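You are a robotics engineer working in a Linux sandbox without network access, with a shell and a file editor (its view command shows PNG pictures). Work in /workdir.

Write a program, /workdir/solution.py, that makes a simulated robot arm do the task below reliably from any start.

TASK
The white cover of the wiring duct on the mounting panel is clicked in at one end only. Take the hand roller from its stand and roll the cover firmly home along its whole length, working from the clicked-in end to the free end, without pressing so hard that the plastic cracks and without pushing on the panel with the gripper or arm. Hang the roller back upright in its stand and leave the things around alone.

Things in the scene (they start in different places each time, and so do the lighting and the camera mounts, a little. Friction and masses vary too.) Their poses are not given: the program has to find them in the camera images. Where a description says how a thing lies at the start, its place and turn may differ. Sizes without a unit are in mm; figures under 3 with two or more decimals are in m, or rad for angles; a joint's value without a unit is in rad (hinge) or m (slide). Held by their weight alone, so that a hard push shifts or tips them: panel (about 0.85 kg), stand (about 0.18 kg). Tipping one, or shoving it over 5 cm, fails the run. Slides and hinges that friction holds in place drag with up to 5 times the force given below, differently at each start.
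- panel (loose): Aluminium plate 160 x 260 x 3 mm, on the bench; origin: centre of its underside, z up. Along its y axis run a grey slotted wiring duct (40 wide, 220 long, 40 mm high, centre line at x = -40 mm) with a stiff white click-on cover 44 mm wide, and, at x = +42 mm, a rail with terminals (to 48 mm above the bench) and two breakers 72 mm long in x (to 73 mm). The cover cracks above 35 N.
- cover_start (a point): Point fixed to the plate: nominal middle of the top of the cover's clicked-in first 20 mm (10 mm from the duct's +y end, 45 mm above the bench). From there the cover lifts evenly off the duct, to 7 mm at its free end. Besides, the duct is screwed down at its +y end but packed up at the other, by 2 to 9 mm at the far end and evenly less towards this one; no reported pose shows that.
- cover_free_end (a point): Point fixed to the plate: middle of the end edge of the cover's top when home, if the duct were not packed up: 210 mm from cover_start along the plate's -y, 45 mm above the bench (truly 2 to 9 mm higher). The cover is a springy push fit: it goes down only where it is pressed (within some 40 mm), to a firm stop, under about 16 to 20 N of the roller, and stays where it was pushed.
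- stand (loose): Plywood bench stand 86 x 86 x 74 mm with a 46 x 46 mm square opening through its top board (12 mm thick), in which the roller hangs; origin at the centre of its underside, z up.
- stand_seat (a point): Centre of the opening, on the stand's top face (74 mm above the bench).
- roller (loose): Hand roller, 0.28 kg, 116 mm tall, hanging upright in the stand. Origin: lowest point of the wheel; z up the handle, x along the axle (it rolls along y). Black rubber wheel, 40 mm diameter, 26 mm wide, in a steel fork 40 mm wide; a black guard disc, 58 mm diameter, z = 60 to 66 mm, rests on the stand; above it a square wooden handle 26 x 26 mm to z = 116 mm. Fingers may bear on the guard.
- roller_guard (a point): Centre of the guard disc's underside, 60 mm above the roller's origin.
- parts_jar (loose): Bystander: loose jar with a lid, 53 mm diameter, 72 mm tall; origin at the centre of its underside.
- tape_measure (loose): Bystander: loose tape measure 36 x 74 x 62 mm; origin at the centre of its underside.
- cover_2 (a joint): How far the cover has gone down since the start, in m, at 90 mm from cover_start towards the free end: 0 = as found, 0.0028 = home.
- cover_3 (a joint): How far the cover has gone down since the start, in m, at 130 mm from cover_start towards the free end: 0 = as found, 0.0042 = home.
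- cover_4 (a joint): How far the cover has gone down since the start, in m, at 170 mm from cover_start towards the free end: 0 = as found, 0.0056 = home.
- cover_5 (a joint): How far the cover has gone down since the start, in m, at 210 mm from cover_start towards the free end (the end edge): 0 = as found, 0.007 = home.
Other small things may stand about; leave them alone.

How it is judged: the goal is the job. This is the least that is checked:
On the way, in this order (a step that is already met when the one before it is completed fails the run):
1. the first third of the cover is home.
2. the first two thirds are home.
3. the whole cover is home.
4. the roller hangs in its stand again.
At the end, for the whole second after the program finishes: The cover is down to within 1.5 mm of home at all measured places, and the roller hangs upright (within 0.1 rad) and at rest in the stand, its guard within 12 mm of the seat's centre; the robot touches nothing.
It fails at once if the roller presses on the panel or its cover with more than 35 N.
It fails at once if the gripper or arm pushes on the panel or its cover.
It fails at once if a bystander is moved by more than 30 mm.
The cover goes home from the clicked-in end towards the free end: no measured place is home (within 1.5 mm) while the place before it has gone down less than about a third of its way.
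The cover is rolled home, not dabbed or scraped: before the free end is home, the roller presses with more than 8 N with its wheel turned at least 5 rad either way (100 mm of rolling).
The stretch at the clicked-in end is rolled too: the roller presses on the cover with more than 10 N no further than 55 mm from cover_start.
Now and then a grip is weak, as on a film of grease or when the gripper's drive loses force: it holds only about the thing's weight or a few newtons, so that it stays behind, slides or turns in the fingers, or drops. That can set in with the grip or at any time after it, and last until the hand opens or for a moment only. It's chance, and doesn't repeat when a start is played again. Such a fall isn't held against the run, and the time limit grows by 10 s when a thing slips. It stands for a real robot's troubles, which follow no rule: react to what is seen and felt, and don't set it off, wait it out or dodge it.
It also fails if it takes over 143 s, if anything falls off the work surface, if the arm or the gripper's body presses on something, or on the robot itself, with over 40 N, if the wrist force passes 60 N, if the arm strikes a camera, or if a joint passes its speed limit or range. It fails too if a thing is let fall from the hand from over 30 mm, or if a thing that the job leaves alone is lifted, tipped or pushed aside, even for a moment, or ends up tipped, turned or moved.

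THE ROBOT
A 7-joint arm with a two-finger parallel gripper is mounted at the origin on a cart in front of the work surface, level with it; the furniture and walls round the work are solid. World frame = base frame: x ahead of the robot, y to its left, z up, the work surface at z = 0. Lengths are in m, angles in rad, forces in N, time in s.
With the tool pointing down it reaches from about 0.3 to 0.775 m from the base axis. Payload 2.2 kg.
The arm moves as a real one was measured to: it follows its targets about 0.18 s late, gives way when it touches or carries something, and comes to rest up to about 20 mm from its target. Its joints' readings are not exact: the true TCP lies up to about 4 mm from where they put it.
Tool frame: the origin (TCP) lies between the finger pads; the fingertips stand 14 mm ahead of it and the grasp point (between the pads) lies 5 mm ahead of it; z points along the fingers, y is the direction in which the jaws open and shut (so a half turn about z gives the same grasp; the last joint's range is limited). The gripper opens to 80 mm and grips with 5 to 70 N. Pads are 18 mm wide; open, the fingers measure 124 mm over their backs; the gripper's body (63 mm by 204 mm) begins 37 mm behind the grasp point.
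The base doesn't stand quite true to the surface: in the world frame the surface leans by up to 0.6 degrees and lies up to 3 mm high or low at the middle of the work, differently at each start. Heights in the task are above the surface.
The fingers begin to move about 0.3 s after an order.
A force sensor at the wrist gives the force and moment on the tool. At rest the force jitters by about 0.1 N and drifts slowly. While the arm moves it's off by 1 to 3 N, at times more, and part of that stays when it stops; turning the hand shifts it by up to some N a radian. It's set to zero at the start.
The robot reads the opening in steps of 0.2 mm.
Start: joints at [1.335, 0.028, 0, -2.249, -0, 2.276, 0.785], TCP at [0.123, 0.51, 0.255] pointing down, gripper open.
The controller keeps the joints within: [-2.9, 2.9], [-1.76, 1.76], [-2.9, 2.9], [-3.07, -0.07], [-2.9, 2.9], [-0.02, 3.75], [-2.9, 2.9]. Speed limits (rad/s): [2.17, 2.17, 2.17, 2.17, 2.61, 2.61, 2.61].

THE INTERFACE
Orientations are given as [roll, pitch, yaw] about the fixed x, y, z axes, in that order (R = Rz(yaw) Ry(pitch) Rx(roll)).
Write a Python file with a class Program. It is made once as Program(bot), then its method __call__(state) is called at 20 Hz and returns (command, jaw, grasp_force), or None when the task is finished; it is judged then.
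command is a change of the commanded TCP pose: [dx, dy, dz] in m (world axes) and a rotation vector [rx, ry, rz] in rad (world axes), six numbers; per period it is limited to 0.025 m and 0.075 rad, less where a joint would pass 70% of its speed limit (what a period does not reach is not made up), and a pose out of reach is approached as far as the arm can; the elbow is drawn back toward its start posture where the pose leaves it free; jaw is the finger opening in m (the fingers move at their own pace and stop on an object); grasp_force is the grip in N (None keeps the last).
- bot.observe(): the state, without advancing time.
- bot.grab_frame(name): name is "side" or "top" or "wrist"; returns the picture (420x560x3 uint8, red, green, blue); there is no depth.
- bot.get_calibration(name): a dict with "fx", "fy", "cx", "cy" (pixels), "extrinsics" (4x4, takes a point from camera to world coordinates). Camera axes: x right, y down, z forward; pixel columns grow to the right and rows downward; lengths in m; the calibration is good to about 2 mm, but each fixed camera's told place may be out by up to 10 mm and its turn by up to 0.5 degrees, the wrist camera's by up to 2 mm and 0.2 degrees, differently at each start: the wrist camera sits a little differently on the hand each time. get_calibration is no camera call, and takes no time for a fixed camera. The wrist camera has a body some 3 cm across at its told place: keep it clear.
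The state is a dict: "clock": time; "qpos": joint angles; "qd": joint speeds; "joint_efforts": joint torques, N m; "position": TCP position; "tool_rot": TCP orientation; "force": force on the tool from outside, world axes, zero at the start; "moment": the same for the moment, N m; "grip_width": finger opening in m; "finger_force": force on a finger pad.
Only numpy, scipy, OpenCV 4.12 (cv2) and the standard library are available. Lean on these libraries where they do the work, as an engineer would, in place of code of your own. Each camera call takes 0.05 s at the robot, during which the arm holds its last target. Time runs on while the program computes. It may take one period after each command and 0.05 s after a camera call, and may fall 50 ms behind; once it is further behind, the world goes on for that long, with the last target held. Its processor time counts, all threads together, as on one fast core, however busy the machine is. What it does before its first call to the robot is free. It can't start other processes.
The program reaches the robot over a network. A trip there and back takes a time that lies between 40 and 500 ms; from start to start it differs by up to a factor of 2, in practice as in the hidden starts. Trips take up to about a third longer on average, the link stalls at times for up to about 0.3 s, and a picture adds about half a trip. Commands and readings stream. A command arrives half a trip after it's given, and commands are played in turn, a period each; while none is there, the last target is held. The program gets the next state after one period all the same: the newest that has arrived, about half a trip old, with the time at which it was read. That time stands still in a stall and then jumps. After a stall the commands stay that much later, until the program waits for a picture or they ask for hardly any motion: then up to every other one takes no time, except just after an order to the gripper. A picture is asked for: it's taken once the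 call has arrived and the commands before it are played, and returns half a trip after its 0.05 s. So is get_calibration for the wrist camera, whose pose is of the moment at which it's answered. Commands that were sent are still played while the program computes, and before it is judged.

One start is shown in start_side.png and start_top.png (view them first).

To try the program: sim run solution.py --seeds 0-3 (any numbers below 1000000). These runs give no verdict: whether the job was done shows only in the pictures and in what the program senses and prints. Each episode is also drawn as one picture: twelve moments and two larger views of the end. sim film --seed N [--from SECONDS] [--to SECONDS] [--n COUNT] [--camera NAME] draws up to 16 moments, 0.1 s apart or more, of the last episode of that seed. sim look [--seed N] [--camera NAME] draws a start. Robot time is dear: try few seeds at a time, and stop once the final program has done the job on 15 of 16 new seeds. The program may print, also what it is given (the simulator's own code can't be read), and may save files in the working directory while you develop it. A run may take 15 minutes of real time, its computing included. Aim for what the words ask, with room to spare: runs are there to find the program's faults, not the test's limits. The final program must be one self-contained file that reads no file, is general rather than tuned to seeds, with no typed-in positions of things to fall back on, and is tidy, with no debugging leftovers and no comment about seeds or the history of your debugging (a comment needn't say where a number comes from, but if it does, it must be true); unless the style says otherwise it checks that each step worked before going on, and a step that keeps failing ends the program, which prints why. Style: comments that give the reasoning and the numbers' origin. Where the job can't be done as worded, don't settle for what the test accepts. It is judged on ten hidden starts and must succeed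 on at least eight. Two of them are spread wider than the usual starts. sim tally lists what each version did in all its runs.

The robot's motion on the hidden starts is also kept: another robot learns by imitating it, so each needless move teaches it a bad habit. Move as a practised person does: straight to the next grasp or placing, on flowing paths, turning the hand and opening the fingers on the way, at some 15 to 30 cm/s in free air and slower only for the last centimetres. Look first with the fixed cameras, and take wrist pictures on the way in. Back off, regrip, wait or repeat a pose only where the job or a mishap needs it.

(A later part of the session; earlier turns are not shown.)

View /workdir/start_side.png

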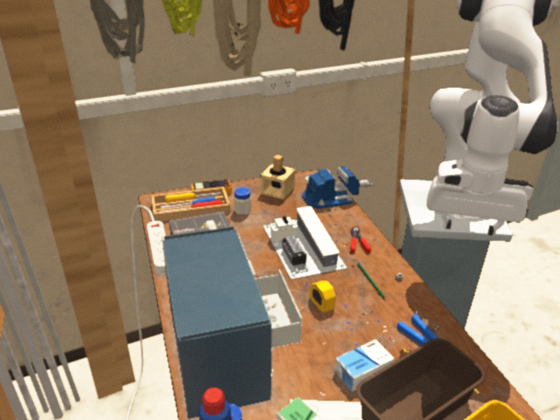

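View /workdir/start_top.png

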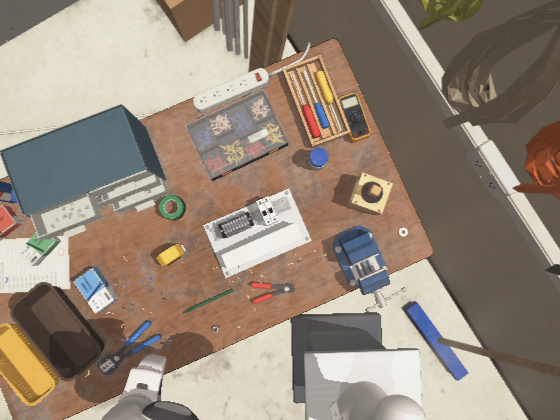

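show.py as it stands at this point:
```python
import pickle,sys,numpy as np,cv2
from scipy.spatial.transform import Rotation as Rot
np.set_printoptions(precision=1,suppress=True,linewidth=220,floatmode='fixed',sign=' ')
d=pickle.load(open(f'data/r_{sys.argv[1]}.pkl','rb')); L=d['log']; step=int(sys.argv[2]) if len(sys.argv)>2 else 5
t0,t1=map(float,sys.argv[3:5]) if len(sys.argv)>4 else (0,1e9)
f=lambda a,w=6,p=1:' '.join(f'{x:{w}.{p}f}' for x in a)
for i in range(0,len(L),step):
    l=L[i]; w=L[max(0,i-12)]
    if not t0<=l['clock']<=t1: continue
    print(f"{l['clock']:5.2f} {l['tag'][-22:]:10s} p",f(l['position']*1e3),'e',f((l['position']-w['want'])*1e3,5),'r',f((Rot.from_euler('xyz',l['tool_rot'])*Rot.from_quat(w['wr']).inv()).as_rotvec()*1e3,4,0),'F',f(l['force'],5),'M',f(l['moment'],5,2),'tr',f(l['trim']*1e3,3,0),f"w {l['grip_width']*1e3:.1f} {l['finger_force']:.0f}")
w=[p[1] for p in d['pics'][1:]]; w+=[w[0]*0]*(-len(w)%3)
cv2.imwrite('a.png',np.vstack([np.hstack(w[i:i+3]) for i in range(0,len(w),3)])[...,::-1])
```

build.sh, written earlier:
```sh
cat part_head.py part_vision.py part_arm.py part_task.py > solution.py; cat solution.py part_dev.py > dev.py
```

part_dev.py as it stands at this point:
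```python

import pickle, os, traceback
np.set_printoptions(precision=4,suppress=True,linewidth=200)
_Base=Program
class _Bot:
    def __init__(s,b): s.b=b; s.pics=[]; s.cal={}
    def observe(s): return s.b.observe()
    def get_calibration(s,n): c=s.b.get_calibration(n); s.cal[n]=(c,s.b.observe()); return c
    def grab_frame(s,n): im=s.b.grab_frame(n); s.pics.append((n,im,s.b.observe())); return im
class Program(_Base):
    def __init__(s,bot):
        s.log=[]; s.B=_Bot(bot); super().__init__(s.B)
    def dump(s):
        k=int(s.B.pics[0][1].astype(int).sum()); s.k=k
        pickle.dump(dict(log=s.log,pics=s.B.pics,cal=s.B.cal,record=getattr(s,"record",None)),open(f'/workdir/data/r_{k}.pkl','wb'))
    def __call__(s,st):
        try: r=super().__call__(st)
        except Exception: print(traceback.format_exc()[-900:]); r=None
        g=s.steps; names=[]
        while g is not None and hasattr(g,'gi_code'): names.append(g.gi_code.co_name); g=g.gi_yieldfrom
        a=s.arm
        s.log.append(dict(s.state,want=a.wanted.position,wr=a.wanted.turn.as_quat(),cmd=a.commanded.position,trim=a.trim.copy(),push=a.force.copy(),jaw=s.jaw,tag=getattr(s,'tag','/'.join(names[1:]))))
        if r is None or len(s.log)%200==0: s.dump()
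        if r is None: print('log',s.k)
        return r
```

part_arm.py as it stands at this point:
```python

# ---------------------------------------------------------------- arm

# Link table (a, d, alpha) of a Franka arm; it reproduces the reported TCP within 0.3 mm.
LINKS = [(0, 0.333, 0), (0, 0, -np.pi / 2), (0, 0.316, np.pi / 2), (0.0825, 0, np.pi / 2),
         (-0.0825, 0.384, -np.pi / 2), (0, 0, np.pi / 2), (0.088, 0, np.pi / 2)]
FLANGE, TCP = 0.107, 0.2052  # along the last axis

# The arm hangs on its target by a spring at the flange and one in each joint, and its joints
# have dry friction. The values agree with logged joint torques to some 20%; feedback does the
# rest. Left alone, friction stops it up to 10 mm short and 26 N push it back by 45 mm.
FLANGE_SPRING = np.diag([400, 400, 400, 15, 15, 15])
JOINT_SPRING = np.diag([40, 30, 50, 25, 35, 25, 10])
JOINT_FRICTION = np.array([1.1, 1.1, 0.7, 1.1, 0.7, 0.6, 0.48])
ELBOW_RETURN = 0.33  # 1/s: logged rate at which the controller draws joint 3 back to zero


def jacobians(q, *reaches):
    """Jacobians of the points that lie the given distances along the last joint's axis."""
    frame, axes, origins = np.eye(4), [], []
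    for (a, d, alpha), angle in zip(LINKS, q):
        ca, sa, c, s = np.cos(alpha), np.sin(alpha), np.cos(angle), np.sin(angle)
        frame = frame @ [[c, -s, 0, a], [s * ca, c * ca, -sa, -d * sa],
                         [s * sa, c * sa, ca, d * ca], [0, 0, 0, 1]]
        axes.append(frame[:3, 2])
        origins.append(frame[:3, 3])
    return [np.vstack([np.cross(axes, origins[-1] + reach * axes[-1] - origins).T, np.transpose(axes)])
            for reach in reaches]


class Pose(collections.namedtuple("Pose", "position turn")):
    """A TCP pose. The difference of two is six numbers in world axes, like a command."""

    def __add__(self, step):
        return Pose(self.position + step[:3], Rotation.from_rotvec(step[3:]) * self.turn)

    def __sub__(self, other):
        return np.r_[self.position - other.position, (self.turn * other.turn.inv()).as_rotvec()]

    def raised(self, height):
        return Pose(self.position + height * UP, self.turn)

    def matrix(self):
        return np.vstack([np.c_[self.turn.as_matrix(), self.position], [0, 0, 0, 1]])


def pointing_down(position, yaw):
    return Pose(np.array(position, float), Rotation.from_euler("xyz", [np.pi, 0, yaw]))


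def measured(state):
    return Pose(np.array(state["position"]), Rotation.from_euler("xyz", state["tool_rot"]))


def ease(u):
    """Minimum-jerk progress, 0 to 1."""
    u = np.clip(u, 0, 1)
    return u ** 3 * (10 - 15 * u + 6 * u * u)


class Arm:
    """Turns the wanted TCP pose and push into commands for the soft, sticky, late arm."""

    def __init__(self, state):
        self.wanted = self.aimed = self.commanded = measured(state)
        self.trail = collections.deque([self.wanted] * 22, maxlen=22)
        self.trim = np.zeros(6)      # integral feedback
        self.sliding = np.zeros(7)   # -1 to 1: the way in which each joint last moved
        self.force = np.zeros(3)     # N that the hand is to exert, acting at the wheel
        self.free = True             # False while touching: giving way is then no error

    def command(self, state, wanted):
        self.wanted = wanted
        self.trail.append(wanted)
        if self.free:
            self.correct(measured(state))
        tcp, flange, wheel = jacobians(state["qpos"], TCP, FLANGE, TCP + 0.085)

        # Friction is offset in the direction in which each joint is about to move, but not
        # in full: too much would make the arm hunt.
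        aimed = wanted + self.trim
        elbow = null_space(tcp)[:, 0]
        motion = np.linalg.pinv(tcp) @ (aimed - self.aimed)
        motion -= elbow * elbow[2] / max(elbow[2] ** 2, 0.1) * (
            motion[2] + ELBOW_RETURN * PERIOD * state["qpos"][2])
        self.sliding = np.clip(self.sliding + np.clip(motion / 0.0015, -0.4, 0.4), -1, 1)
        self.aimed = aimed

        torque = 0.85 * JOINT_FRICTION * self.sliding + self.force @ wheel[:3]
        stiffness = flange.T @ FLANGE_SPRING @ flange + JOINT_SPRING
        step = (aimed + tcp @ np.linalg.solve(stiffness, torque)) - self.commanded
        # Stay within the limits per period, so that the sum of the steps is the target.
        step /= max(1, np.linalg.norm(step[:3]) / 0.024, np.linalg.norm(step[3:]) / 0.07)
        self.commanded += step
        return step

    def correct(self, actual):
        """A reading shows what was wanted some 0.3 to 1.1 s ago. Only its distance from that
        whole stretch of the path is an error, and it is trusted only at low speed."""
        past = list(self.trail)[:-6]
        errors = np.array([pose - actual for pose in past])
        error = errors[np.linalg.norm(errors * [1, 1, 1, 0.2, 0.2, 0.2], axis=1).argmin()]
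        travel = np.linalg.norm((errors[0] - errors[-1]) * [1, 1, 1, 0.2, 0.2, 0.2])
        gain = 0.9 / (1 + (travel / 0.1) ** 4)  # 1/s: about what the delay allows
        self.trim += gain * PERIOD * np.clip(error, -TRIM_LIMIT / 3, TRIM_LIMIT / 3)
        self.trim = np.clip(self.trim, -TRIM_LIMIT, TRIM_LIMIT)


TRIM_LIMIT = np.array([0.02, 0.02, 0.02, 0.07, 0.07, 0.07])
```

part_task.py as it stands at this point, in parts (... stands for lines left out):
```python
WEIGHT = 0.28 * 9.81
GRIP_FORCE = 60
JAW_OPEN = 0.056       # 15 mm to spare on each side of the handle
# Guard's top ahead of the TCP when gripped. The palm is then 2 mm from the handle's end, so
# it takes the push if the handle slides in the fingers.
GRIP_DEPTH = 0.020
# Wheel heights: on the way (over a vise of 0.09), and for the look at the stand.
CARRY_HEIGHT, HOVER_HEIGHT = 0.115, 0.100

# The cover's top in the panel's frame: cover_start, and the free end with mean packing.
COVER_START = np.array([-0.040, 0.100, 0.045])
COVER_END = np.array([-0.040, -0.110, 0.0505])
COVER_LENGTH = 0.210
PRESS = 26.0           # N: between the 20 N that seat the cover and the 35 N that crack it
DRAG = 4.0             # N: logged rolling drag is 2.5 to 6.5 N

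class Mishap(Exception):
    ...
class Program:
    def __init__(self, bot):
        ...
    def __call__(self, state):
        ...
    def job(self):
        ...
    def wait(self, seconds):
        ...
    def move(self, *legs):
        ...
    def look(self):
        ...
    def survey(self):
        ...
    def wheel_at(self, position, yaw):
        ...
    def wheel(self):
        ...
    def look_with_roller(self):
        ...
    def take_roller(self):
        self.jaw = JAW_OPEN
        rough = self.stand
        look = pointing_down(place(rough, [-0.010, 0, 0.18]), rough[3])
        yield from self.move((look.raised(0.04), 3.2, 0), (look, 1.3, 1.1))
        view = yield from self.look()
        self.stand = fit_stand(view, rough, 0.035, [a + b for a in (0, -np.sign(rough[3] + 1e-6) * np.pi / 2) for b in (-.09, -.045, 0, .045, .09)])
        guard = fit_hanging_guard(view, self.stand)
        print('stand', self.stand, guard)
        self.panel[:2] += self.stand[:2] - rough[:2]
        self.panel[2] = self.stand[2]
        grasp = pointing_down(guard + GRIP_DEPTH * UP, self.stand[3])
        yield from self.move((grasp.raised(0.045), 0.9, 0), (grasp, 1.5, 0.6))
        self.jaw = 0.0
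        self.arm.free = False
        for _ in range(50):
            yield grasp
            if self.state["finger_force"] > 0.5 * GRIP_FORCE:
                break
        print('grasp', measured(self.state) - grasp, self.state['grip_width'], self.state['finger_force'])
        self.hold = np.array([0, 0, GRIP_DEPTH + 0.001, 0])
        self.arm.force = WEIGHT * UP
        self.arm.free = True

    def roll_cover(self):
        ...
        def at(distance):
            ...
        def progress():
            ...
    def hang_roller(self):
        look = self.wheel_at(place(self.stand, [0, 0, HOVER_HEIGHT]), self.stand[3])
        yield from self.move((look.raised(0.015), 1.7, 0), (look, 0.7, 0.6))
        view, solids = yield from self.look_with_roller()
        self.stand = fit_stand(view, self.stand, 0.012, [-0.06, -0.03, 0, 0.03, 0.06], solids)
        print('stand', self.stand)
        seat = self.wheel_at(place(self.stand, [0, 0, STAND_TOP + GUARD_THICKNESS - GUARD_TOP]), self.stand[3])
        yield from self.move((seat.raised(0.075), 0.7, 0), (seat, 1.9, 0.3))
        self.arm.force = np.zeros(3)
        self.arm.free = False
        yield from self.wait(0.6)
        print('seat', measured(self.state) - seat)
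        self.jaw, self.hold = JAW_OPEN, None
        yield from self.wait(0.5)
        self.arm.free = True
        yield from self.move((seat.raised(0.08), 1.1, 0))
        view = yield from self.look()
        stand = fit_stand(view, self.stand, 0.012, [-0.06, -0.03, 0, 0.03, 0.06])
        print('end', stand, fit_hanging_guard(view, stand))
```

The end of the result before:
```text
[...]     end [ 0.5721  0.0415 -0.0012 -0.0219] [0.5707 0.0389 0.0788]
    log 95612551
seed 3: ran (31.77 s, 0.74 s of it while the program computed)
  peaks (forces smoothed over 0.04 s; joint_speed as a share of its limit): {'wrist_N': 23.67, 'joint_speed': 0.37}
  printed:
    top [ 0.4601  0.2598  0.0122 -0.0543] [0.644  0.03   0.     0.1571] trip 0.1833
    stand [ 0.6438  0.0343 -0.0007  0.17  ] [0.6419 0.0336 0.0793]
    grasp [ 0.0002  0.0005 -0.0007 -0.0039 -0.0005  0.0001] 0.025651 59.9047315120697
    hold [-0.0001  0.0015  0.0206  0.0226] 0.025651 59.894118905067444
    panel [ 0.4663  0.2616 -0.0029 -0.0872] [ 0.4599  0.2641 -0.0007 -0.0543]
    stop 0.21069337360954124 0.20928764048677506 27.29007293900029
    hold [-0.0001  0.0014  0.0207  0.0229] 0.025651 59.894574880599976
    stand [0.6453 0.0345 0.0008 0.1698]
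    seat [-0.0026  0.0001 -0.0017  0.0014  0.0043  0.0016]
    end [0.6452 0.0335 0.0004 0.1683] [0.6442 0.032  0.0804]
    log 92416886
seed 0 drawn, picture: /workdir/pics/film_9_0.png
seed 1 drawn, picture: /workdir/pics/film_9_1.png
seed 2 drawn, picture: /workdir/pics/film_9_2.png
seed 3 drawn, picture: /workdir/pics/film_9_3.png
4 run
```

```bash
cd /workdir; python3 show.py 93960810 2 7.5 14; cp data/r_93960810.pkl data/slip_a.pkl; cat > rec.py <<'E'
import pickle,sys,numpy as np,cv2
T=[]
for k in sys.argv[1:]:
    R=pickle.load(open(f'data/r_{k}.pkl','rb'))['record']
    im=np.full((300,1300,3),255,'u1'); X=lambda s:int(20+s*5500)
    if R is None: continue
    R=np.array(R)
    for s in (0,50,90,130,170,200,210): cv2.line(im,(X(s/1e3),0),(X(s/1e3),300),(200,200,200))
    for F in (0,20,26,35): cv2.line(im,(0,290-F*8),(1300,290-F*8),(200,200,200))
    for col,y in (((0,0,255),290-R[:,2]*8),((0,150,0),290+(R[:,3]-R[0,3])*16-20),((255,0,0),260-(R[:,1]-R[20,1])*20000)):
        P=np.c_[[X(s) for s in R[:,0]],np.clip(y,-10,310)].astype('i4'); cv2.polylines(im,[P],False,col,1,cv2.LINE_AA)
        for p in P: cv2.circle(im,tuple(map(int,p)),2,col,-1)
    cv2.putText(im,k,(30,20),0,.5,(0,0,0)); T.append(im)
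    m=R[:,2]>20; print(k,'max s pressed %.1f'%(R[m,0].max()*1e3),'max s %.1f'%(R[:,0].max()*1e3),'Fmax %.1f'%R[:,2].max(),'z0 %.1f'%(R[20,1]*1e3))
cv2.imwrite('b.png',np.vstack(T))
E
python3 rec.py 92329260 95612551 92416886
```

View /workdir/a.png

View /workdir/b.png

```text
 7.55 take_roller/move p  596.7   86.2  166.3 e  -2.6   0.4  17.7 r    6    1    2 F   4.1  -1.8  -0.0 M -0.07 -0.11 -0.02 tr   1  -1   2  -4   6  -1 w 56.1 0
 7.70 take_roller/move p  597.4   86.4  155.8 e  -2.3   0.6  13.7 r    8    2    2 F   3.6  -1.8  -0.3 M -0.07 -0.10 -0.04 tr   1  -1   2  -5   6  -1 w 56.1 0
 7.80 take_roller/move p  597.8   86.5  148.4 e  -2.0   0.6  11.8 r    9    2    1 F   3.8  -1.8   0.1 M -0.08 -0.11 -0.02 tr   1  -1   2  -5   6  -1 w 56.1 0
 7.89 take_roller/move p  598.0   86.5  141.8 e  -1.9   0.5  10.4 r    9    2    1 F   4.0  -1.8   0.3 M -0.09 -0.11 -0.03 tr   1  -1   2  -6   6  -1 w 56.1 0
 8.00 take_roller/move p  598.1   86.3  134.9 e  -1.7   0.4   9.0 r    9    3    1 F   3.2  -2.4   0.1 M -0.09 -0.10 -0.03 tr   2  -1   2  -7   5  -1 w 56.1 0
 8.11 take_roller/move p  598.3   86.3  128.9 e  -1.6   0.3   8.7 r    9    2    0 F   3.8  -2.1   0.3 M -0.09 -0.11 -0.03 tr   2  -1   2  -8   5  -1 w 56.1 0
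 8.20 take_roller p  598.3   86.2  124.2 e  -1.5   0.3   9.1 r   10    2    0 F   3.3  -2.1   0.3 M -0.09 -0.10 -0.03 tr   2  -1   2  -8   5  -1 w 56.1 0
 8.28 take_roller p  598.3   86.2  120.4 e  -1.5   0.2   9.7 r   10    2   -0 F   3.6  -2.3   0.2 M -0.08 -0.10 -0.02 tr   2  -1   2  -8   5  -1 w 56.1 0
 8.34 take_roller p  598.3   85.9  117.0 e  -1.5   0.0   9.8 r    9    2    0 F   3.4  -2.7   0.9 M -0.09 -0.09 -0.04 tr   2  -1   2  -8   5  -1 w 56.1 0
 8.48 take_roller p  598.2   84.9  110.4 e  -1.7  -1.1   5.5 r    1    2    1 F   3.7  -2.6   0.3 M -0.10 -0.11 -0.03 tr   2  -1   2  -8   5  -1 w 56.1 0
 8.60 take_roller p  597.9   84.8  106.0 e  -1.9  -1.1   2.3 r   -4    1    0 F   3.8  -2.5  -0.4 M -0.08 -0.11 -0.03 tr   2  -1   2  -8   5  -1 w 56.1 0
 8.70 take_roller p  597.8   85.0  103.4 e  -2.1  -1.0   0.1 r   -5    1    0 F   3.5  -2.4  -0.1 M -0.06 -0.11 -0.03 tr   2  -1   2  -8   5  -1 w 56.1 0
 8.79 take_roller p  597.7   84.9  102.1 e  -2.2  -1.0  -1.2 r   -6    1    0 F   3.9  -2.2  -0.2 M -0.06 -0.11 -0.03 tr   2  -1   2  -8   5  -1 w 56.1 0
 8.87 take_roller p  597.7   84.8  101.8 e  -2.1  -1.1  -1.5 r   -7    1    0 F   3.6  -2.2  -0.3 M -0.07 -0.11 -0.03 tr   2  -1   2  -8   5  -1 w 56.1 0
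 8.97 take_roller p  597.8   84.7  101.7 e  -2.1  -1.2  -1.7 r   -7    1   -0 F   3.5  -2.3   0.2 M -0.07 -0.11 -0.03 tr   2  -1   2  -8   5  -1 w 56.1 0
 9.07 take_roller p  597.8   84.6  101.5 e  -2.0  -1.3  -1.8 r   -7    1   -0 F   3.5  -2.4   0.1 M -0.07 -0.10 -0.03 tr   2  -1   2  -8   5  -1 w 56.1 0
 9.14 take_roller p  597.8   84.6  101.4 e  -2.0  -1.3  -1.9 r   -7    1   -0 F   3.5  -2.2   0.2 M -0.07 -0.10 -0.03 tr   2  -1   2  -8   5  -1 w 52.7 0
 9.28 take_roller p  597.8   84.7  101.3 e  -2.0  -1.2  -2.0 r   -6    1   -0 F   3.5  -2.3   0.2 M -0.06 -0.09 -0.02 tr   2  -1   2  -8   5  -1 w 39.5 0
 9.41 take_roller p  597.8   85.3  101.1 e  -2.1  -0.7  -2.2 r   -5    1    0 F   2.8  -1.7   1.2 M  0.07  0.02 -0.02 tr   2  -1   2  -8   5  -1 w 27.0 0
 9.45 roll_cover/move p  597.8   85.4  101.1 e  -2.1  -0.5  -2.2 r   -5    1    0 F   3.1  -2.2   1.0 M -0.06  0.01 -0.04 tr   2  -1   2  -8   5  -2 w 25.9 59
 9.60 roll_cover/move p  597.8   85.4  101.2 e  -2.0  -0.5  -2.2 r   -5    1   -0 F   3.4  -2.2   0.3 M -0.03 -0.09 -0.03 tr   2  -1   3  -7   5  -2 w 25.9 59
 9.70 roll_cover/move p  597.8   85.3  101.1 e  -2.0  -0.6  -2.2 r   -5    1    0 F   3.4  -2.3  -0.1 M -0.06 -0.10 -0.02 tr   2  -1   3  -7   5  -2 w 25.9 7
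 9.79 roll_cover/move p  597.8   85.3  101.1 e  -2.0  -0.6  -2.2 r   -4    1    1 F   3.4  -2.2  -0.1 M -0.05 -0.10 -0.02 tr   3  -1   3  -6   5  -2 w 25.9 6
 9.89 roll_cover/move p  597.8   85.3  101.1 e  -2.0  -0.6  -2.2 r   -4    1    1 F   3.4  -2.4  -0.1 M -0.05 -0.11 -0.02 tr   3  -1   3  -6   5  -2 w 25.9 6
10.00 roll_cover/move p  597.8   85.3  101.1 e  -2.0  -0.6  -2.2 r   -4    1    1 F   3.5  -2.3  -0.1 M -0.05 -0.11 -0.01 tr   3  -1   3  -6   5  -2 w 25.9 6
10.10 roll_cover/move p  597.8   85.3  101.1 e  -2.0  -0.6  -2.4 r   -4    1    1 F   3.4  -2.4  -0.0 M -0.05 -0.11 -0.01 tr   3  -1   4  -5   4  -2 w 25.9 6
10.20 roll_cover/move p  598.2   85.5  102.0 e  -1.7  -0.4  -2.7 r   -4   -0    1 F   3.0  -2.1  -1.0 M -0.04 -0.02 -0.01 tr   3  -1   4  -5   4  -2 w 25.9 6
10.28 roll_cover/move p  598.8   85.9  103.7 e  -1.1  -0.0  -3.8 r   -2   -3    1 F   3.1  -2.4  -0.8 M -0.03 -0.03 -0.02 tr   3  -1   4  -5   5  -2 w 25.9 6
10.38 roll_cover/move p  599.4   86.4  105.8 e  -0.4   0.5  -6.5 r   -1   -6    1 F   3.4  -2.2  -0.6 M -0.05 -0.07 -0.03 tr   3  -1   4  -4   5  -2 w 25.9 6
10.47 roll_cover/move p  599.6   86.4  108.5 e  -0.3   0.5 -10.7 r   -0   -6    1 F   3.8  -1.9  -0.8 M -0.04 -0.08 -0.03 tr   3  -1   4  -4   6  -2 w 25.9 6
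10.60 roll_cover/move p  599.6   86.2  113.7 e  -0.2   0.3 -14.0 r    0   -5    1 F   3.8  -2.3  -0.8 M -0.08 -0.09 -0.03 tr   3  -1   4  -4   6  -2 w 25.9 6
10.70 roll_cover/move p  599.7   86.1  120.2 e  -0.1   0.2 -17.6 r    1   -5    1 F   4.3  -2.5  -0.3 M -0.11 -0.12 -0.02 tr   4  -1   4  -5   6  -2 w 25.9 6
10.78 roll_cover/move p  599.8   86.0  127.2 e  -0.0   0.1 -21.5 r    1   -5    1 F   3.0  -2.8  -0.8 M -0.12 -0.13 -0.03 tr   4  -1   4  -5   7  -2 w 25.9 6
10.85 roll_cover/move p  599.8   85.9  133.7 e  -0.0  -0.0 -26.2 r    2   -5    0 F   3.3  -2.7  -1.2 M -0.11 -0.12 -0.03 tr   4  -1   4  -5   7  -2 w 25.9 6
10.95 roll_cover/move p  599.6   86.0  144.6 e  -0.3   0.1 -26.3 r    3   -4    0 F   4.4  -2.9  -1.0 M -0.14 -0.13 -0.03 tr   4  -1   4  -5   7  -2 w 25.7 6
11.07 roll_cover/move p  599.5   86.0  159.7 e  -0.4   0.1 -21.2 r    5   -5    1 F   3.5  -2.2  -0.9 M -0.10 -0.10 -0.03 tr   4  -1   3  -5   8  -2 w 4.3 0
11.18 roll_cover/move p  599.3   86.2  171.7 e  -0.5   0.2 -17.7 r    6   -5    1 F   2.8  -2.0  -0.3 M -0.09 -0.10 -0.03 tr   4  -1   3  -6   8  -2 w 0.5 0
11.28 roll_cover/move p  599.2   86.3  183.6 e  -0.1  -0.6 -12.6 r    7   -5    4 F   3.1  -2.3   0.1 M -0.09 -0.09 -0.04 tr   4  -1   3  -6   8  -2 w 0.5 0
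11.39 roll_cover/move p  598.9   86.3  193.5 e   1.5  -3.5  -7.5 r    7   -5   13 F   3.6  -2.4   0.2 M -0.09 -0.10 -0.03 tr   4  -1   3  -7   9  -2 w 0.5 0
11.49 roll_cover/move p  598.3   87.1  200.5 e   4.5  -8.5  -3.4 r    7   -5   27 F   3.5  -2.3  -0.7 M -0.12 -0.11 -0.02 tr   4  -1   3  -7   9  -3 w 0.5 0
11.61 roll_cover/move p  596.9   90.6  206.2 e   8.7 -13.9   1.1 r    5   -5   44 F   3.3  -3.0   0.3 M -0.13 -0.09 -0.03 tr   4  -1   3  -8   9  -3 w 0.5 0
11.71 roll_cover/move p  596.1   96.9  209.4 e  15.4 -19.6   4.1 r    5   -8   63 F   4.1  -3.3   0.5 M -0.15 -0.15 -0.04 tr   4  -1   3  -8  10  -3 w 0.5 0
11.78 roll_cover/move p  594.9  102.9  210.5 e  23.4 -28.3   5.2 r    4  -10   92 F   4.3  -3.5   0.7 M -0.13 -0.16 -0.03 tr   4  -1   3  -8  10  -2 w 0.5 0
11.88 roll_cover/move p  589.9  114.7  210.5 e  29.0 -33.4   5.2 r    2   -7  111 F   3.9  -4.0  -0.1 M -0.15 -0.17 -0.04 tr   3  -1   3  -8  10  -2 w 0.5 0
11.99 roll_cover/move p  580.2  132.4  209.6 e  30.7 -33.9   4.3 r   -1   -1  117 F   4.5  -3.4  -0.4 M -0.13 -0.14 -0.04 tr   3  -1   3  -8  10  -2 w 0.5 0
12.09 roll_cover/move p  570.0  150.3  209.2 e  32.1 -34.7   3.9 r   -3    1  126 F   5.1  -3.3  -0.5 M -0.12 -0.16 -0.05 tr   3  -1   3  -8  10  -2 w 0.5 0
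12.20 roll_cover/move p  557.5  171.2  209.2 e  31.0 -32.0   3.9 r   -5    3  123 F   4.6  -4.3   0.9 M -0.10 -0.15 -0.04 tr   3  -1   2  -8  10  -2 w 0.5 0
12.30 roll_cover/move p  545.2  190.7  209.3 e  29.3 -29.3   4.0 r   -7    3  119 F   4.2  -3.5  -0.5 M -0.10 -0.16 -0.05 tr   3  -1   2  -8  10  -2 w 0.5 0
12.40 _with_roller/look/wait p  532.9  209.4  209.4 e  26.2 -25.3   4.1 r   -8    4  110 F   3.5  -3.5  -1.2 M -0.10 -0.15 -0.06 tr   3  -2   2  -8  10  -3 w 0.5 0
12.49 _with_roller/look/wait p  522.4  225.1  209.4 e  23.2 -21.7   4.1 r   -9    4  100 F   4.1  -3.0  -0.3 M -0.09 -0.15 -0.07 tr   3  -2   2  -8  10  -3 w 0.5 0
12.58 _with_roller/look/wait p  512.9  238.7  209.4 e  19.3 -17.0   4.0 r  -10    4   85 F   4.6  -3.9  -0.4 M -0.09 -0.15 -0.07 tr   3  -2   2  -7  10  -4 w 0.5 0
13.58 move       p  490.0  267.6  208.1 e   0.1   6.1   2.8 r   -8   -1  -10 F   4.6  -5.5  -0.0 M -0.16 -0.17 -0.05 tr   2  -2   2  -6  10  -4 w 0.5 0
92329260 max s pressed 208.0 max s 221.0 Fmax 28.5 z0 44.0
95612551 max s pressed 204.3 max s 224.3 Fmax 27.3 z0 43.6
92416886 max s pressed 206.5 max s 233.1 Fmax 26.8 z0 40.5
```

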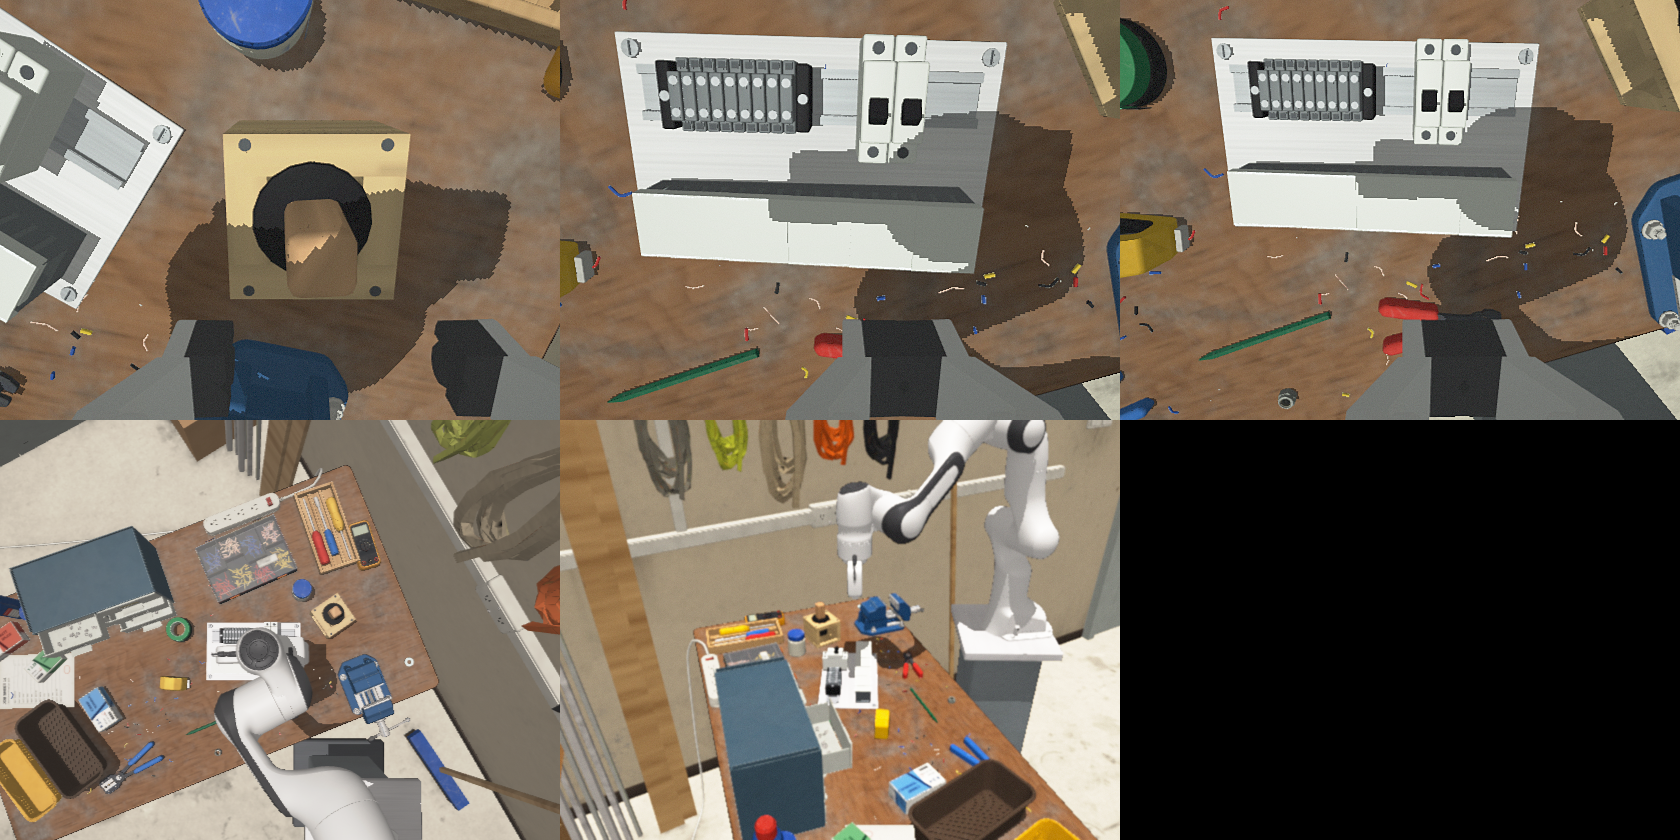

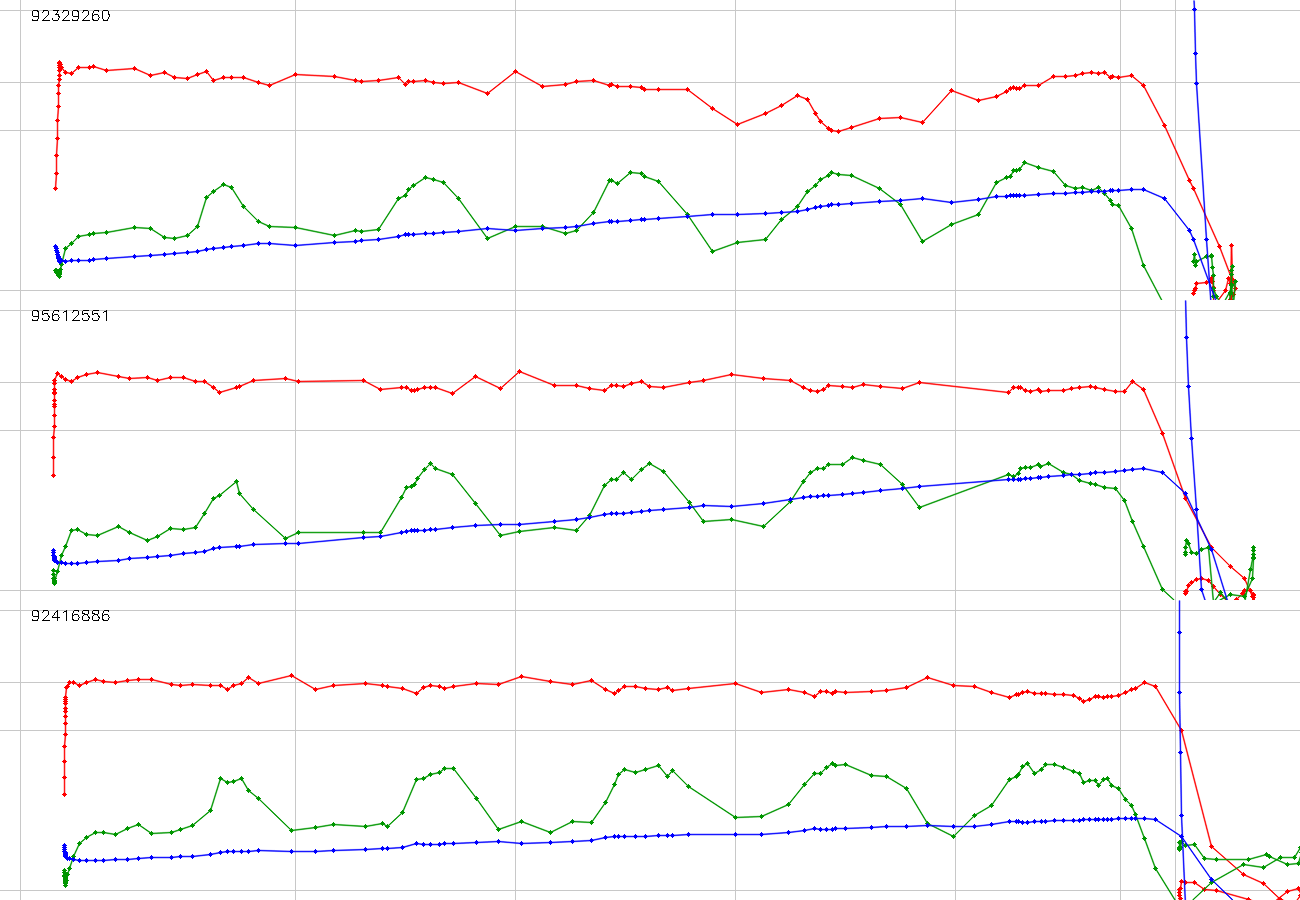

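```bash
cd /workdir; python3 - <<'E'
s=open('part_arm.py').read()
s=s.replace("""

TRIM_LIMIT = np.array([0.02, 0.02, 0.02, 0.07, 0.07, 0.07])
""",'''

class Path:
    """The wanted TCP pose: a sum of minimum-jerk strokes, which round the corner where one
    starts before the last has ended."""

    def __init__(self, pose):
        self.goal = self.pose = pose
        self.speed = np.zeros(6)  # per period
        self.strokes = []         # (step, periods done, periods in all)

    def head_for(self, goal, seconds):
        self.strokes.append((goal - self.goal, 0, round(seconds / PERIOD)))
        self.goal = goal

    def advance(self):
        self.strokes = [(step, done + 1, total) for step, done, total in self.strokes if done < total]
        pose = self.goal
        for step, done, total in reversed(self.strokes):
            pose += step * (ease(done / total) - 1)
        self.speed, self.pose = pose - self.pose, pose
        return pose
''')
s=s.replace("ELBOW_RETURN = 0.33","TRIM_LIMIT = np.array([0.02, 0.02, 0.02, 0.07, 0.07, 0.07])\nELBOW_RETURN = 0.33")
s=s.replace("self.wanted = self.aimed = self.commanded = measured(state)","self.aimed = self.commanded = measured(state)").replace("[self.wanted] * 22","[self.aimed] * 22").replace("        self.wanted = wanted\n","")
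s=s.replace("0.85 * JOINT_FRICTION","0.93 * JOINT_FRICTION")
open('part_arm.py','w').write(s)
E
cat > part_task.py <<'E'

# ---------------------------------------------------------------- the job

WEIGHT = 0.28 * 9.81
GRIP_FORCE = 60
JAW_OPEN = 0.056       # 15 mm to spare on each side of the handle
# The guard's top, ahead of the TCP, when the handle's end touches the palm and when gripped.
# So deep a grip lets the palm take the push if the handle slides in the fingers.
PALM_DEPTH, GRIP_DEPTH = 0.018, 0.0205
# Heights of the wheel: when carried (the vise on the way is 0.09 high), and over the stand.
CARRY_HEIGHT, HOVER_HEIGHT = 0.115, 0.100
HANGING_HEIGHT = STAND_TOP + GUARD_THICKNESS - GUARD_TOP

# The cover's top in the panel's frame: cover_start, and the free end with mean packing.
COVER_START = np.array([-0.040, 0.100, 0.045])
COVER_END = np.array([-0.040, -0.110, 0.0505])
COVER_LENGTH = 0.210
# Where, by the arm's readings, the wheel stands on the end edge: logged, 5 mm short of nominal.
ROLL_END = 0.205
PRESS = 27.0           # N: midway between the 20 N that seat the cover and the 35 N that crack it
DRAG = 4.0             # N: logged rolling drag is 2.5 to 6.5 N
MAX_MISHAPS = 5


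class Mishap(Exception):
    """A step did not work; the job goes on from whatever state things are in."""


class Stuck(Exception):
    """There is no way on."""


class Program:
    """The steps are generators that yield once per control period."""

    def __init__(self, bot):
        self.bot = bot
        self.state = bot.observe()
        self.arm = Arm(self.state)
        self.path = Path(measured(self.state))
        self.jaw = 0.08
        self.hold = None       # how the roller sits in the hand, while it does
        self.roll_from = 0.005  # m from cover_start; None once the cover is home
        self.press = PRESS
        self.steps = self.job()

    def __call__(self, state):
        self.state = state
        try:
            if self.hold is not None and state["grip_width"] < 0.018:
                self.hold = None
                self.steps.throw(Mishap("the roller slipped out of the fingers"))
            else:
                next(self.steps)
        except StopIteration:
            return None
        except Stuck as reason:
            print("Giving up:", reason)
            return None
        return self.arm.command(self.state, self.path.advance()), self.jaw, GRIP_FORCE

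    def job(self):
        self.survey()
        mishap = None
        for _ in range(MAX_MISHAPS + 1):
            try:
                if mishap:
                    yield from self.back_off()
                if self.hold is None:
                    guard = yield from self.find_roller()
                    if self.roll_from is not None:
                        yield from self.take_roller(guard)
                if self.roll_from is not None:
                    yield from self.roll_cover()
                if self.hold is not None:
                    yield from self.hang_roller()
                    yield from self.find_roller()
                print("Done: the cover is home and the roller hangs in its stand.")
                return
            except Mishap as error:
                mishap = error
                print(f"At {self.state['clock']:.1f} s: {mishap}.")
        yield from self.back_off()
        raise Stuck(f"too many mishaps, the last: {mishap}")

    # -- moving and sensing

    def wait(self, seconds, until=None):
        """Let the path run on; returns whether the condition ended the wait."""
        for _ in range(round(seconds / PERIOD)):
            yield
            if until and until():
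                return True
        return False

    def move(self, goal, seconds=None, overlap=0.0, until=None):
        """One stroke, of which the last overlap seconds run on under the next. Unless timed,
        it peaks at about 0.3 m/s and 1 rad/s."""
        if seconds is None:
            step = goal - self.path.goal
            seconds = 0.6 + max(np.linalg.norm(step[:3]) / 0.21, np.linalg.norm(step[3:]) / 0.7)
        self.path.head_for(goal, seconds)
        return (yield from self.wait(seconds - overlap, until))

    def halt(self):
        """Drop the strokes under way and brake within a quarter of a second."""
        speed, self.path.strokes, self.path.goal = self.path.speed, [], self.path.pose
        for share in (0.8, 0.6, 0.4, 0.2, 0.0):
            self.path.goal += share * speed
            yield

    def back_off(self):
        """Stop, take any push off and rise clear of everything on the bench."""
        self.arm.force = WEIGHT * UP * (self.hold is not None)
        yield from self.halt()
        rise = self.stand[2] + HOVER_HEIGHT + GUARD_TOP + GRIP_DEPTH - self.path.goal.position[2]
        if rise > 0.01:
            yield from self.move(self.path.goal.raised(rise), overlap=0.2)
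        self.arm.free = True

    def weak(self):
        return self.state["finger_force"] < 0.5 * GRIP_FORCE

    def grip(self):
        """Close on the handle, and see that it is between the pads."""
        self.jaw = 0.0
        yield from self.wait(2.5, lambda: not self.weak())
        if not 0.022 < self.state["grip_width"] < 0.030:
            self.jaw, self.hold = JAW_OPEN, None
            yield from self.wait(0.6)
            raise Mishap("the fingers did not close on the handle")

    def regrip(self):
        """Renew a weak grip while the roller is supported. The fingers open only so far that
        they still fence it in."""
        print(f"At {self.state['clock']:.1f} s: weak grip, gripping again.")
        self.jaw = 0.040
        yield from self.wait(2.0, lambda: self.state["grip_width"] > 0.036)
        yield from self.grip()

    def look(self):
        """A wrist picture, once the arm has caught up with its target."""
        while self.path.strokes:
            yield
        yield from self.wait(0.2)
        image = self.bot.grab_frame("wrist")
        self.state = self.bot.observe()
        self.arm.trail.extend([self.path.pose] * self.arm.trail.maxlen)
        return View(image, self.lens, measured(self.state).matrix() @ self.mount)

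    def look_with_roller(self):
        """A wrist picture that also updates the hold. Returns it and what blocks its view."""
        view = yield from self.look()
        hold = fit_hold(View(view.image, self.lens, self.mount), self.hold)
        if hold is None:
            yield  # an empty hand is noticed here
            raise Mishap("the roller cannot be made out in the hand")
        self.hold = hold
        hand, roller = measured(self.state), roller_in_hand(hold)
        solids = [roller.turn.apply(box((-r, r), (-r, r), z)) + roller.position
                  for r, z in ((0.023, (0.0, 0.06)), (0.031, (0.058, 0.116)))]
        solids.append(box((-0.012, 0.012), (-0.06, 0.06), (-0.02, 0.016)))  # fingers
        return view, [hand.turn.apply(solid) + hand.position for solid in solids]

    def wheel_at(self, position, yaw):
        """The TCP pose that stands the held roller upright with its lowest point there."""
        roller = roller_in_hand(self.hold)
        turn = Rotation.from_euler("z", yaw) * roller.turn.inv()
        return Pose(position - turn.apply(roller.position), turn)

    def wheel(self):
        hand = measured(self.state)
        return hand.position + hand.turn.apply(roller_in_hand(self.hold).position)

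    # -- the steps

    def survey(self):
        """Before moving: the wrist camera's seat, the link's delay, the panel and the stand."""
        asked = self.bot.observe()["clock"]
        self.lens = self.bot.get_calibration("wrist")
        self.state = self.bot.observe()
        self.trip = self.state["clock"] - asked
        self.mount = np.linalg.inv(measured(self.state).matrix()) @ self.lens["extrinsics"]
        lens = self.bot.get_calibration("top")
        for _ in range(3):
            top = View(self.bot.grab_frame("top"), lens, lens["extrinsics"])
            panel, self.stand = spot_panel(top), spot_stand(top)
            self.panel = None if panel is None else fit_panel(top, panel)
            if self.panel is not None and self.stand is not None:
                self.stand_seen = False
                return
        raise Stuck("the top camera does not show the panel and the stand")

    def find_roller(self):
        """Look at the stand from just above the handle; returns the hanging guard's centre."""
        self.jaw = JAW_OPEN
        rough = self.stand
        look = pointing_down(place(rough, [-0.005, 0, 0.18]), rough[3])
        if np.linalg.norm((look - self.path.goal)[:2]) > 0.05:
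            yield from self.move(look.raised(0.04), overlap=1.1)
        yield from self.move(look, 1.2)
        view = yield from self.look()
        turns = np.arange(-0.09, 0.091, 0.045)
        if not self.stand_seen:  # the top camera may be 25 mm and a quarter turn out
            turns = np.r_[turns, turns - np.copysign(np.pi / 2, rough[3])]
        stand = fit_stand(view, rough, 0.035, turns)
        if stand is None:
            raise Mishap("the wrist camera does not show the stand")
        if not self.stand_seen:  # most of the top camera's error is the same for the panel
            self.panel[:3] = np.r_[self.panel[:2] + stand[:2] - rough[:2], stand[2]]
        self.stand, self.stand_seen = stand, True
        guard = fit_hanging_guard(view, stand)
        if guard is None:
            self.bot.grab_frame("top"); self.bot.grab_frame("side")
            raise Stuck("the roller does not hang in the stand")
        return guard

    def take_roller(self, guard):
        """Grip the handle with the jaws along the rolling direction, so that the drag bears
        on the pads' faces, and lift the wheel straight out of the opening."""
        grasp = pointing_down(guard + GRIP_DEPTH * UP, self.stand[3])
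        aside = np.linalg.norm((grasp - self.path.goal)[:2])
        yield from self.move(grasp.raised(0.045), 0.8 + 15 * aside, overlap=0.6)
        yield from self.move(grasp, 1.5, overlap=0.1)
        self.arm.free = False
        yield from self.grip()
        self.hold = np.array([0, 0, GRIP_DEPTH, 0])
        self.arm.force = WEIGHT * UP
        self.arm.free = True
        lifted = grasp.raised(CARRY_HEIGHT - HANGING_HEIGHT)
        for _ in range(3):
            if not (yield from self.move(lifted, 1.7, overlap=0.55, until=self.weak)):
                return
            if self.path.pose.position[2] > grasp.position[2] + 0.015:
                break  # too far up to tell by feel whether the roller came along
            yield from self.halt()
            yield from self.move(grasp, 0.6)
            yield from self.regrip()
        yield from self.hang_roller()
        raise Mishap("the grip was weak on lifting")

    def roll_cover(self):
        # The way to the clicked-in end leads over the free end, where the pose matters most.
        look = self.wheel_at(place(self.panel, [-0.015, -0.035, CARRY_HEIGHT]), self.panel[3])
        yield from self.move(look)
        view, solids = yield from self.look_with_roller()
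        # Slid by more than 20 mm, the handle would begin to leave the pads.
        if self.hold[2] > GRIP_DEPTH + 0.02 or abs(self.hold[3]) > 0.12:
            yield from self.hang_roller()
            raise Mishap("the roller had shifted in the fingers")
        seen = fit_panel(view, self.panel, solids)
        if seen is None:
            raise Mishap("the wrist camera does not show the panel")
        # The hand's true yaw is some 0.03 rad off its reading. The wheel is lined up by the
        # wrist camera, which shares that error; the way to roll is the top camera's.
        hand = measured(self.state).position
        panel = np.r_[place(np.r_[hand, self.panel[3] - seen[3]], seen[:3] - hand), self.panel[3]]
        start = place(panel, COVER_START)
        along = (place(panel, COVER_END) - start) / COVER_LENGTH

        def at(distance):
            return self.wheel_at(start + distance * along, seen[3])

        yield from self.move(at(self.roll_from).raised(0.035), 1.3, overlap=0.8)
        yield from self.move(at(self.roll_from), 1.4, overlap=0.2)
        track = yield from self.roll(at, start, along)
        self.record = track
        self.roll_from = unseated_from(track)
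        if self.roll_from is not None:
            self.press = min(self.press + 1.5, 30)
            raise Mishap(f"the cover is not home beyond {self.roll_from * 1000:.0f} mm")

    def roll(self, at, start, along):
        """Press, roll to the end edge and lift off. Returns the track: for each reading the
        wheel's distance, its height over the expected line, the force and the grip's number."""
        zero = self.state["force"][2]  # the sensor's offset and the roller's weight
        track, grips = [], 0

        def feel():
            offset = self.wheel() - start
            distance = offset[:2] @ along[:2]
            force = self.state["force"][2] - zero
            if not self.weak():
                track.append((distance, offset[2] - distance * along[2], force, grips, self.state['force'] @ along))
            return distance, offset[2] - distance * along[2], force

        def bear(push, seconds):
            before = WEIGHT - self.arm.force[2]
            for u in np.linspace(0, 1, round(seconds / PERIOD) + 1)[1:]:
                self.arm.force = (WEIGHT - before - (push - before) * ease(u)) * UP
                yield
                feel()

        self.arm.free = False
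        push = self.press - 2.5  # errs low; the feedback makes it up
        yield from bear(push, 1.0)
        lag = round((self.trip + 0.2) / PERIOD)  # periods from a command to its reading
        asked, speed = [self.roll_from] * lag, 0.0
        while True:
            distance, height, force = feel()
            # Readings are late, so the wheel is further on by what was asked for since.
            left = ROLL_END - (distance + asked[-1] - asked[-lag])
            if left < 0.002:
                break
            if self.weak() and grips < 3:
                # Lifting off would leave the roller behind. Wedged between palm and cover,
                # it stands while the fingers open.
                self.hold[2] = PALM_DEPTH
                self.path.head_for(at(ROLL_END - left), 0.6)
                yield from bear(15, 0.6)
                yield from self.regrip()
                grips += 1
                asked, speed = [feel()[0]] * lag, 0.0
                self.path.head_for(at(asked[-1]), 0.6)
                yield from bear(push, 0.6)
                continue
            if len(asked) > 2 * lag:  # the readings have caught up with the push
                if height < -0.012 or force > 33 or asked[-1] - distance > 0.04:
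                    raise Mishap("the wheel is not running on the cover")
                push += 0.8 * PERIOD * (self.press - force)
            # Slow at the end: the last few millimetres go by themselves as the drag falls.
            speed = min(speed + 0.07 * PERIOD, np.clip(1.2 * (left - 0.008), 0.014, 0.055))
            asked.append(asked[-1] + speed * PERIOD)
            self.path.goal = at(asked[-1])
            self.arm.force = (WEIGHT - push) * UP + DRAG * ease((len(asked) - lag) / 10) * along
            yield
        # The arm is a spring wound up against the drag: unwind it, or it runs off the edge.
        self.path.head_for(at(ROLL_END - 0.006), 0.15)
        yield from bear(0, 0.3)
        rise = CARRY_HEIGHT - COVER_END[2]
        yield from self.move(self.path.goal.raised(rise), 1.1, overlap=0.45, until=lambda: not feel())
        self.arm.free = True
        return np.array(track)

    def hang_roller(self):
        """Lower the wheel through the opening (3 mm to spare all round) and let go."""
        hover = self.wheel_at(place(self.stand, [0, 0, HOVER_HEIGHT]), self.stand[3])
        if np.linalg.norm((hover - self.path.goal)[:2]) > 0.05:
            yield from self.move(hover.raised(CARRY_HEIGHT - HOVER_HEIGHT), overlap=0.6)
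            yield from self.move(hover, 0.7)
        view, solids = yield from self.look_with_roller()
        stand = fit_stand(view, self.stand, 0.015, np.arange(-0.08, 0.081, 0.04), solids)
        if stand is None:
            raise Mishap("the wrist camera does not show the stand")
        self.stand = stand
        seat = self.wheel_at(place(stand, [0, 0, HANGING_HEIGHT]), stand[3])
        zero = self.state["force"][2]

        def above_seat():
            return self.state["position"][2] - seat.position[2]

        def blocked():
            return self.state["force"][2] - zero > 7 and above_seat() > 0.008

        if self.path.goal.position[2] > seat.position[2] + 0.075:
            yield from self.move(seat.raised(0.075), 0.7, overlap=0.3)
        if not (yield from self.move(seat, 1.9, until=blocked)):
            self.arm.force = np.zeros(3)
            self.arm.free = False
            yield from self.wait(1.5, lambda: blocked() or above_seat() < 0.003)
        if above_seat() > 0.008:
            raise Mishap("the roller caught on the stand")
        self.jaw, self.hold = JAW_OPEN, None
        yield from self.wait(0.45)  # the fingers start 0.3 s late
        self.arm.free = True


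def unseated_from(track):
    """Where to roll again from, or None if the track shows the whole cover to be home.

    On a cover at its stop the wheel runs along a straight line (logged: within 0.4 mm); it
    rides up over any stretch that stays proud. Each new grip shifts the line.
    """
    distance, height, force, grip = track[(track[:, 2] > 18) & (track[:, 0] < ROLL_END)].T[:4]
    if len(distance) < 10:
        return 0.005
    terms = np.c_[distance, grip[:, None] == np.unique(grip)]
    proud = height - terms @ np.linalg.lstsq(terms, height, rcond=None)[0] > 0.0008
    if proud.any():
        return max(distance[proud].min() - 0.04, 0.005)
    reached = track[track[:, 2] > 18, 0].max()
    return None if reached > ROLL_END - 0.006 else reached - 0.04
E
cat > part_dev.py <<'E'

import pickle, os, traceback
np.set_printoptions(precision=4,suppress=True,linewidth=200)
_Base=Program
_shares=[]
_fo=fit_outline
def fit_outline(*a,**k):
    r=_fo(*a,**k); _shares.append(round(float(r[1]),2)); return r
def _wrap(n):
    f=globals()[n]
    def g(*a,**k):
        r=f(*a,**k); _notes.append(f'{n[4:]} {r} {_shares[-1]}'); return r
    globals()[n]=g
_notes=[]
for n in ('fit_panel','fit_stand','fit_hold','fit_hanging_guard'): _wrap(n)
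class _Bot:
    def __init__(s,b): s.b=b; s.pics=[]; s.cal={}
    def observe(s): return s.b.observe()
    def get_calibration(s,n): c=s.b.get_calibration(n); s.cal[n]=(c,s.b.observe()); return c
    def grab_frame(s,n): im=s.b.grab_frame(n); s.pics.append((n,im,s.b.observe())); return im
class Program(_Base):
    def __init__(s,bot):
        s.log=[]; s.B=_Bot(bot); super().__init__(s.B)
    def dump(s):
        k=int(s.B.pics[0][1].astype(int).sum()); s.k=k
        pickle.dump(dict(log=s.log,pics=s.B.pics,cal=s.B.cal,record=getattr(s,'record',None),notes=_notes,trip=s.trip),open(f'/workdir/data/r_{k}.pkl','wb'))
    def hook(s,r,tag): return r
    def __call__(s,st):
        try: r=super().__call__(st)
        except Exception: print(traceback.format_exc()[-900:]); r=None
        g=s.steps; names=[]
        while g is not None and hasattr(g,'gi_code'): names.append(g.gi_code.co_name); g=g.gi_yieldfrom
        a=s.arm; tag='/'.join(n for n in names[1:] if n!='wait')
        s.log.append(dict(s.state,want=s.path.pose.position,wr=s.path.pose.turn.as_quat(),cmd=a.commanded.position,trim=a.trim.copy(),push=a.force.copy(),jaw=s.jaw,tag=tag,held=s.hold is not None))
        if r is None or len(s.log)%200==0: s.dump()
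        if r is None:
            weak=[l['clock'] for l in s.log if l['held'] and l['finger_force']<40]
            print('log',s.k,'trip',round(s.trip,2),'weak',(weak[0],weak[-1],len(weak)) if weak else None,'shares',_shares)
        return r if r is None else s.hook(r,tag)
E
sh build.sh; sim run dev.py --seeds 4-7
```

```text
seed 4: ran (59.15 s, 1.05 s of it while the program computed)
  peaks (forces smoothed over 0.04 s; joint_speed as a share of its limit): {'wrist_N': 25.77, 'joint_speed': 0.5}
  printed:
    At 18.3 s: the wheel is not running on the cover.
    At 26.1 s: the wheel is not running on the cover.
    At 33.8 s: the wheel is not running on the cover.
    At 41.0 s: the wheel is not running on the cover.
    At 48.1 s: the wheel is not running on the cover.
    At 56.3 s: the wheel is not running on the cover.
    Giving up: too many mishaps, the last: the wheel is not running on the cover
    log 91717980 trip 0.23 weak (12.1333, 12.1833, 2) shares [1.0, 0.95, 0.73, 0.83, 1.0, 0.9, 1.0, 0.88, 1.0, 0.88, 1.0, 0.88, 1.0, 0.88, 1.0]
seed 5: ran (57.02 s, 0.99 s of it while the program computed)
  peaks (forces smoothed over 0.04 s; joint_speed as a share of its limit): {'wrist_N': 26.11, 'joint_speed': 0.26}
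  printed:
    At 19.2 s: the wheel is not running on the cover.
    At 26.3 s: the wheel is not running on the cover.
    At 33.3 s: the wheel is not running on the cover.
    At 40.2 s: the wheel is not running on the cover.
    At 47.2 s: the wheel is not running on the cover.
    At 54.0 s: the wheel is not running on the cover.
    Giving up: too many mishaps, the last: the wheel is not running on the cover
    log 89048489 trip 0.36 weak None shares [1.0, 0.89, 0.84, 0.94, 1.0, 0.91, 1.0, 0.89, 1.0, 0.91, 1.0, 0.93, 1.0, 0.91, 1.0]
seed 6: ran (56.48 s, 1.0 s of it while the program computed)
  peaks (forces smoothed over 0.04 s; joint_speed as a share of its limit): {'wrist_N': 27.8, 'joint_speed': 0.27}
  printed:
    At 19.0 s: the wheel is not running on the cover.
    At 25.9 s: the wheel is not running on the cover.
    At 33.0 s: the wheel is not running on the cover.
    At 40.0 s: the wheel is not running on the cover.
    At 46.8 s: the wheel is not running on the cover.
    At 53.7 s: the wheel is not running on the cover.
    Giving up: too many mishaps, the last: the wheel is not running on the cover
    log 83014201 trip 0.26 weak None shares [1.0, 0.97, 0.71, 0.85, 0.99, 0.85, 0.99, 0.81, 0.99, 0.83, 0.99, 0.83, 0.99, 0.85, 0.99]
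seed 7: ran (32.24 s, 0.84 s of it while the program computed)
  peaks (forces smoothed over 0.04 s; joint_speed as a share of its limit): {'wrist_N': 26.27, 'joint_speed': 0.27}
  printed:
    Done: the cover is home and the roller hangs in its stand.
    log 82934350 trip 0.27 weak None shares [1.0, 0.88, 0.79, 0.94, 1.0, 0.87, 0.97, 0.9, 0.78]
seed 4 drawn, picture: /workdir/pics/film_13_4.png
seed 5 drawn, picture: /workdir/pics/film_13_5.png
seed 6 drawn, picture: /workdir/pics/film_13_6.png
seed 7 drawn, picture: /workdir/pics/film_13_7.png
4 run
```

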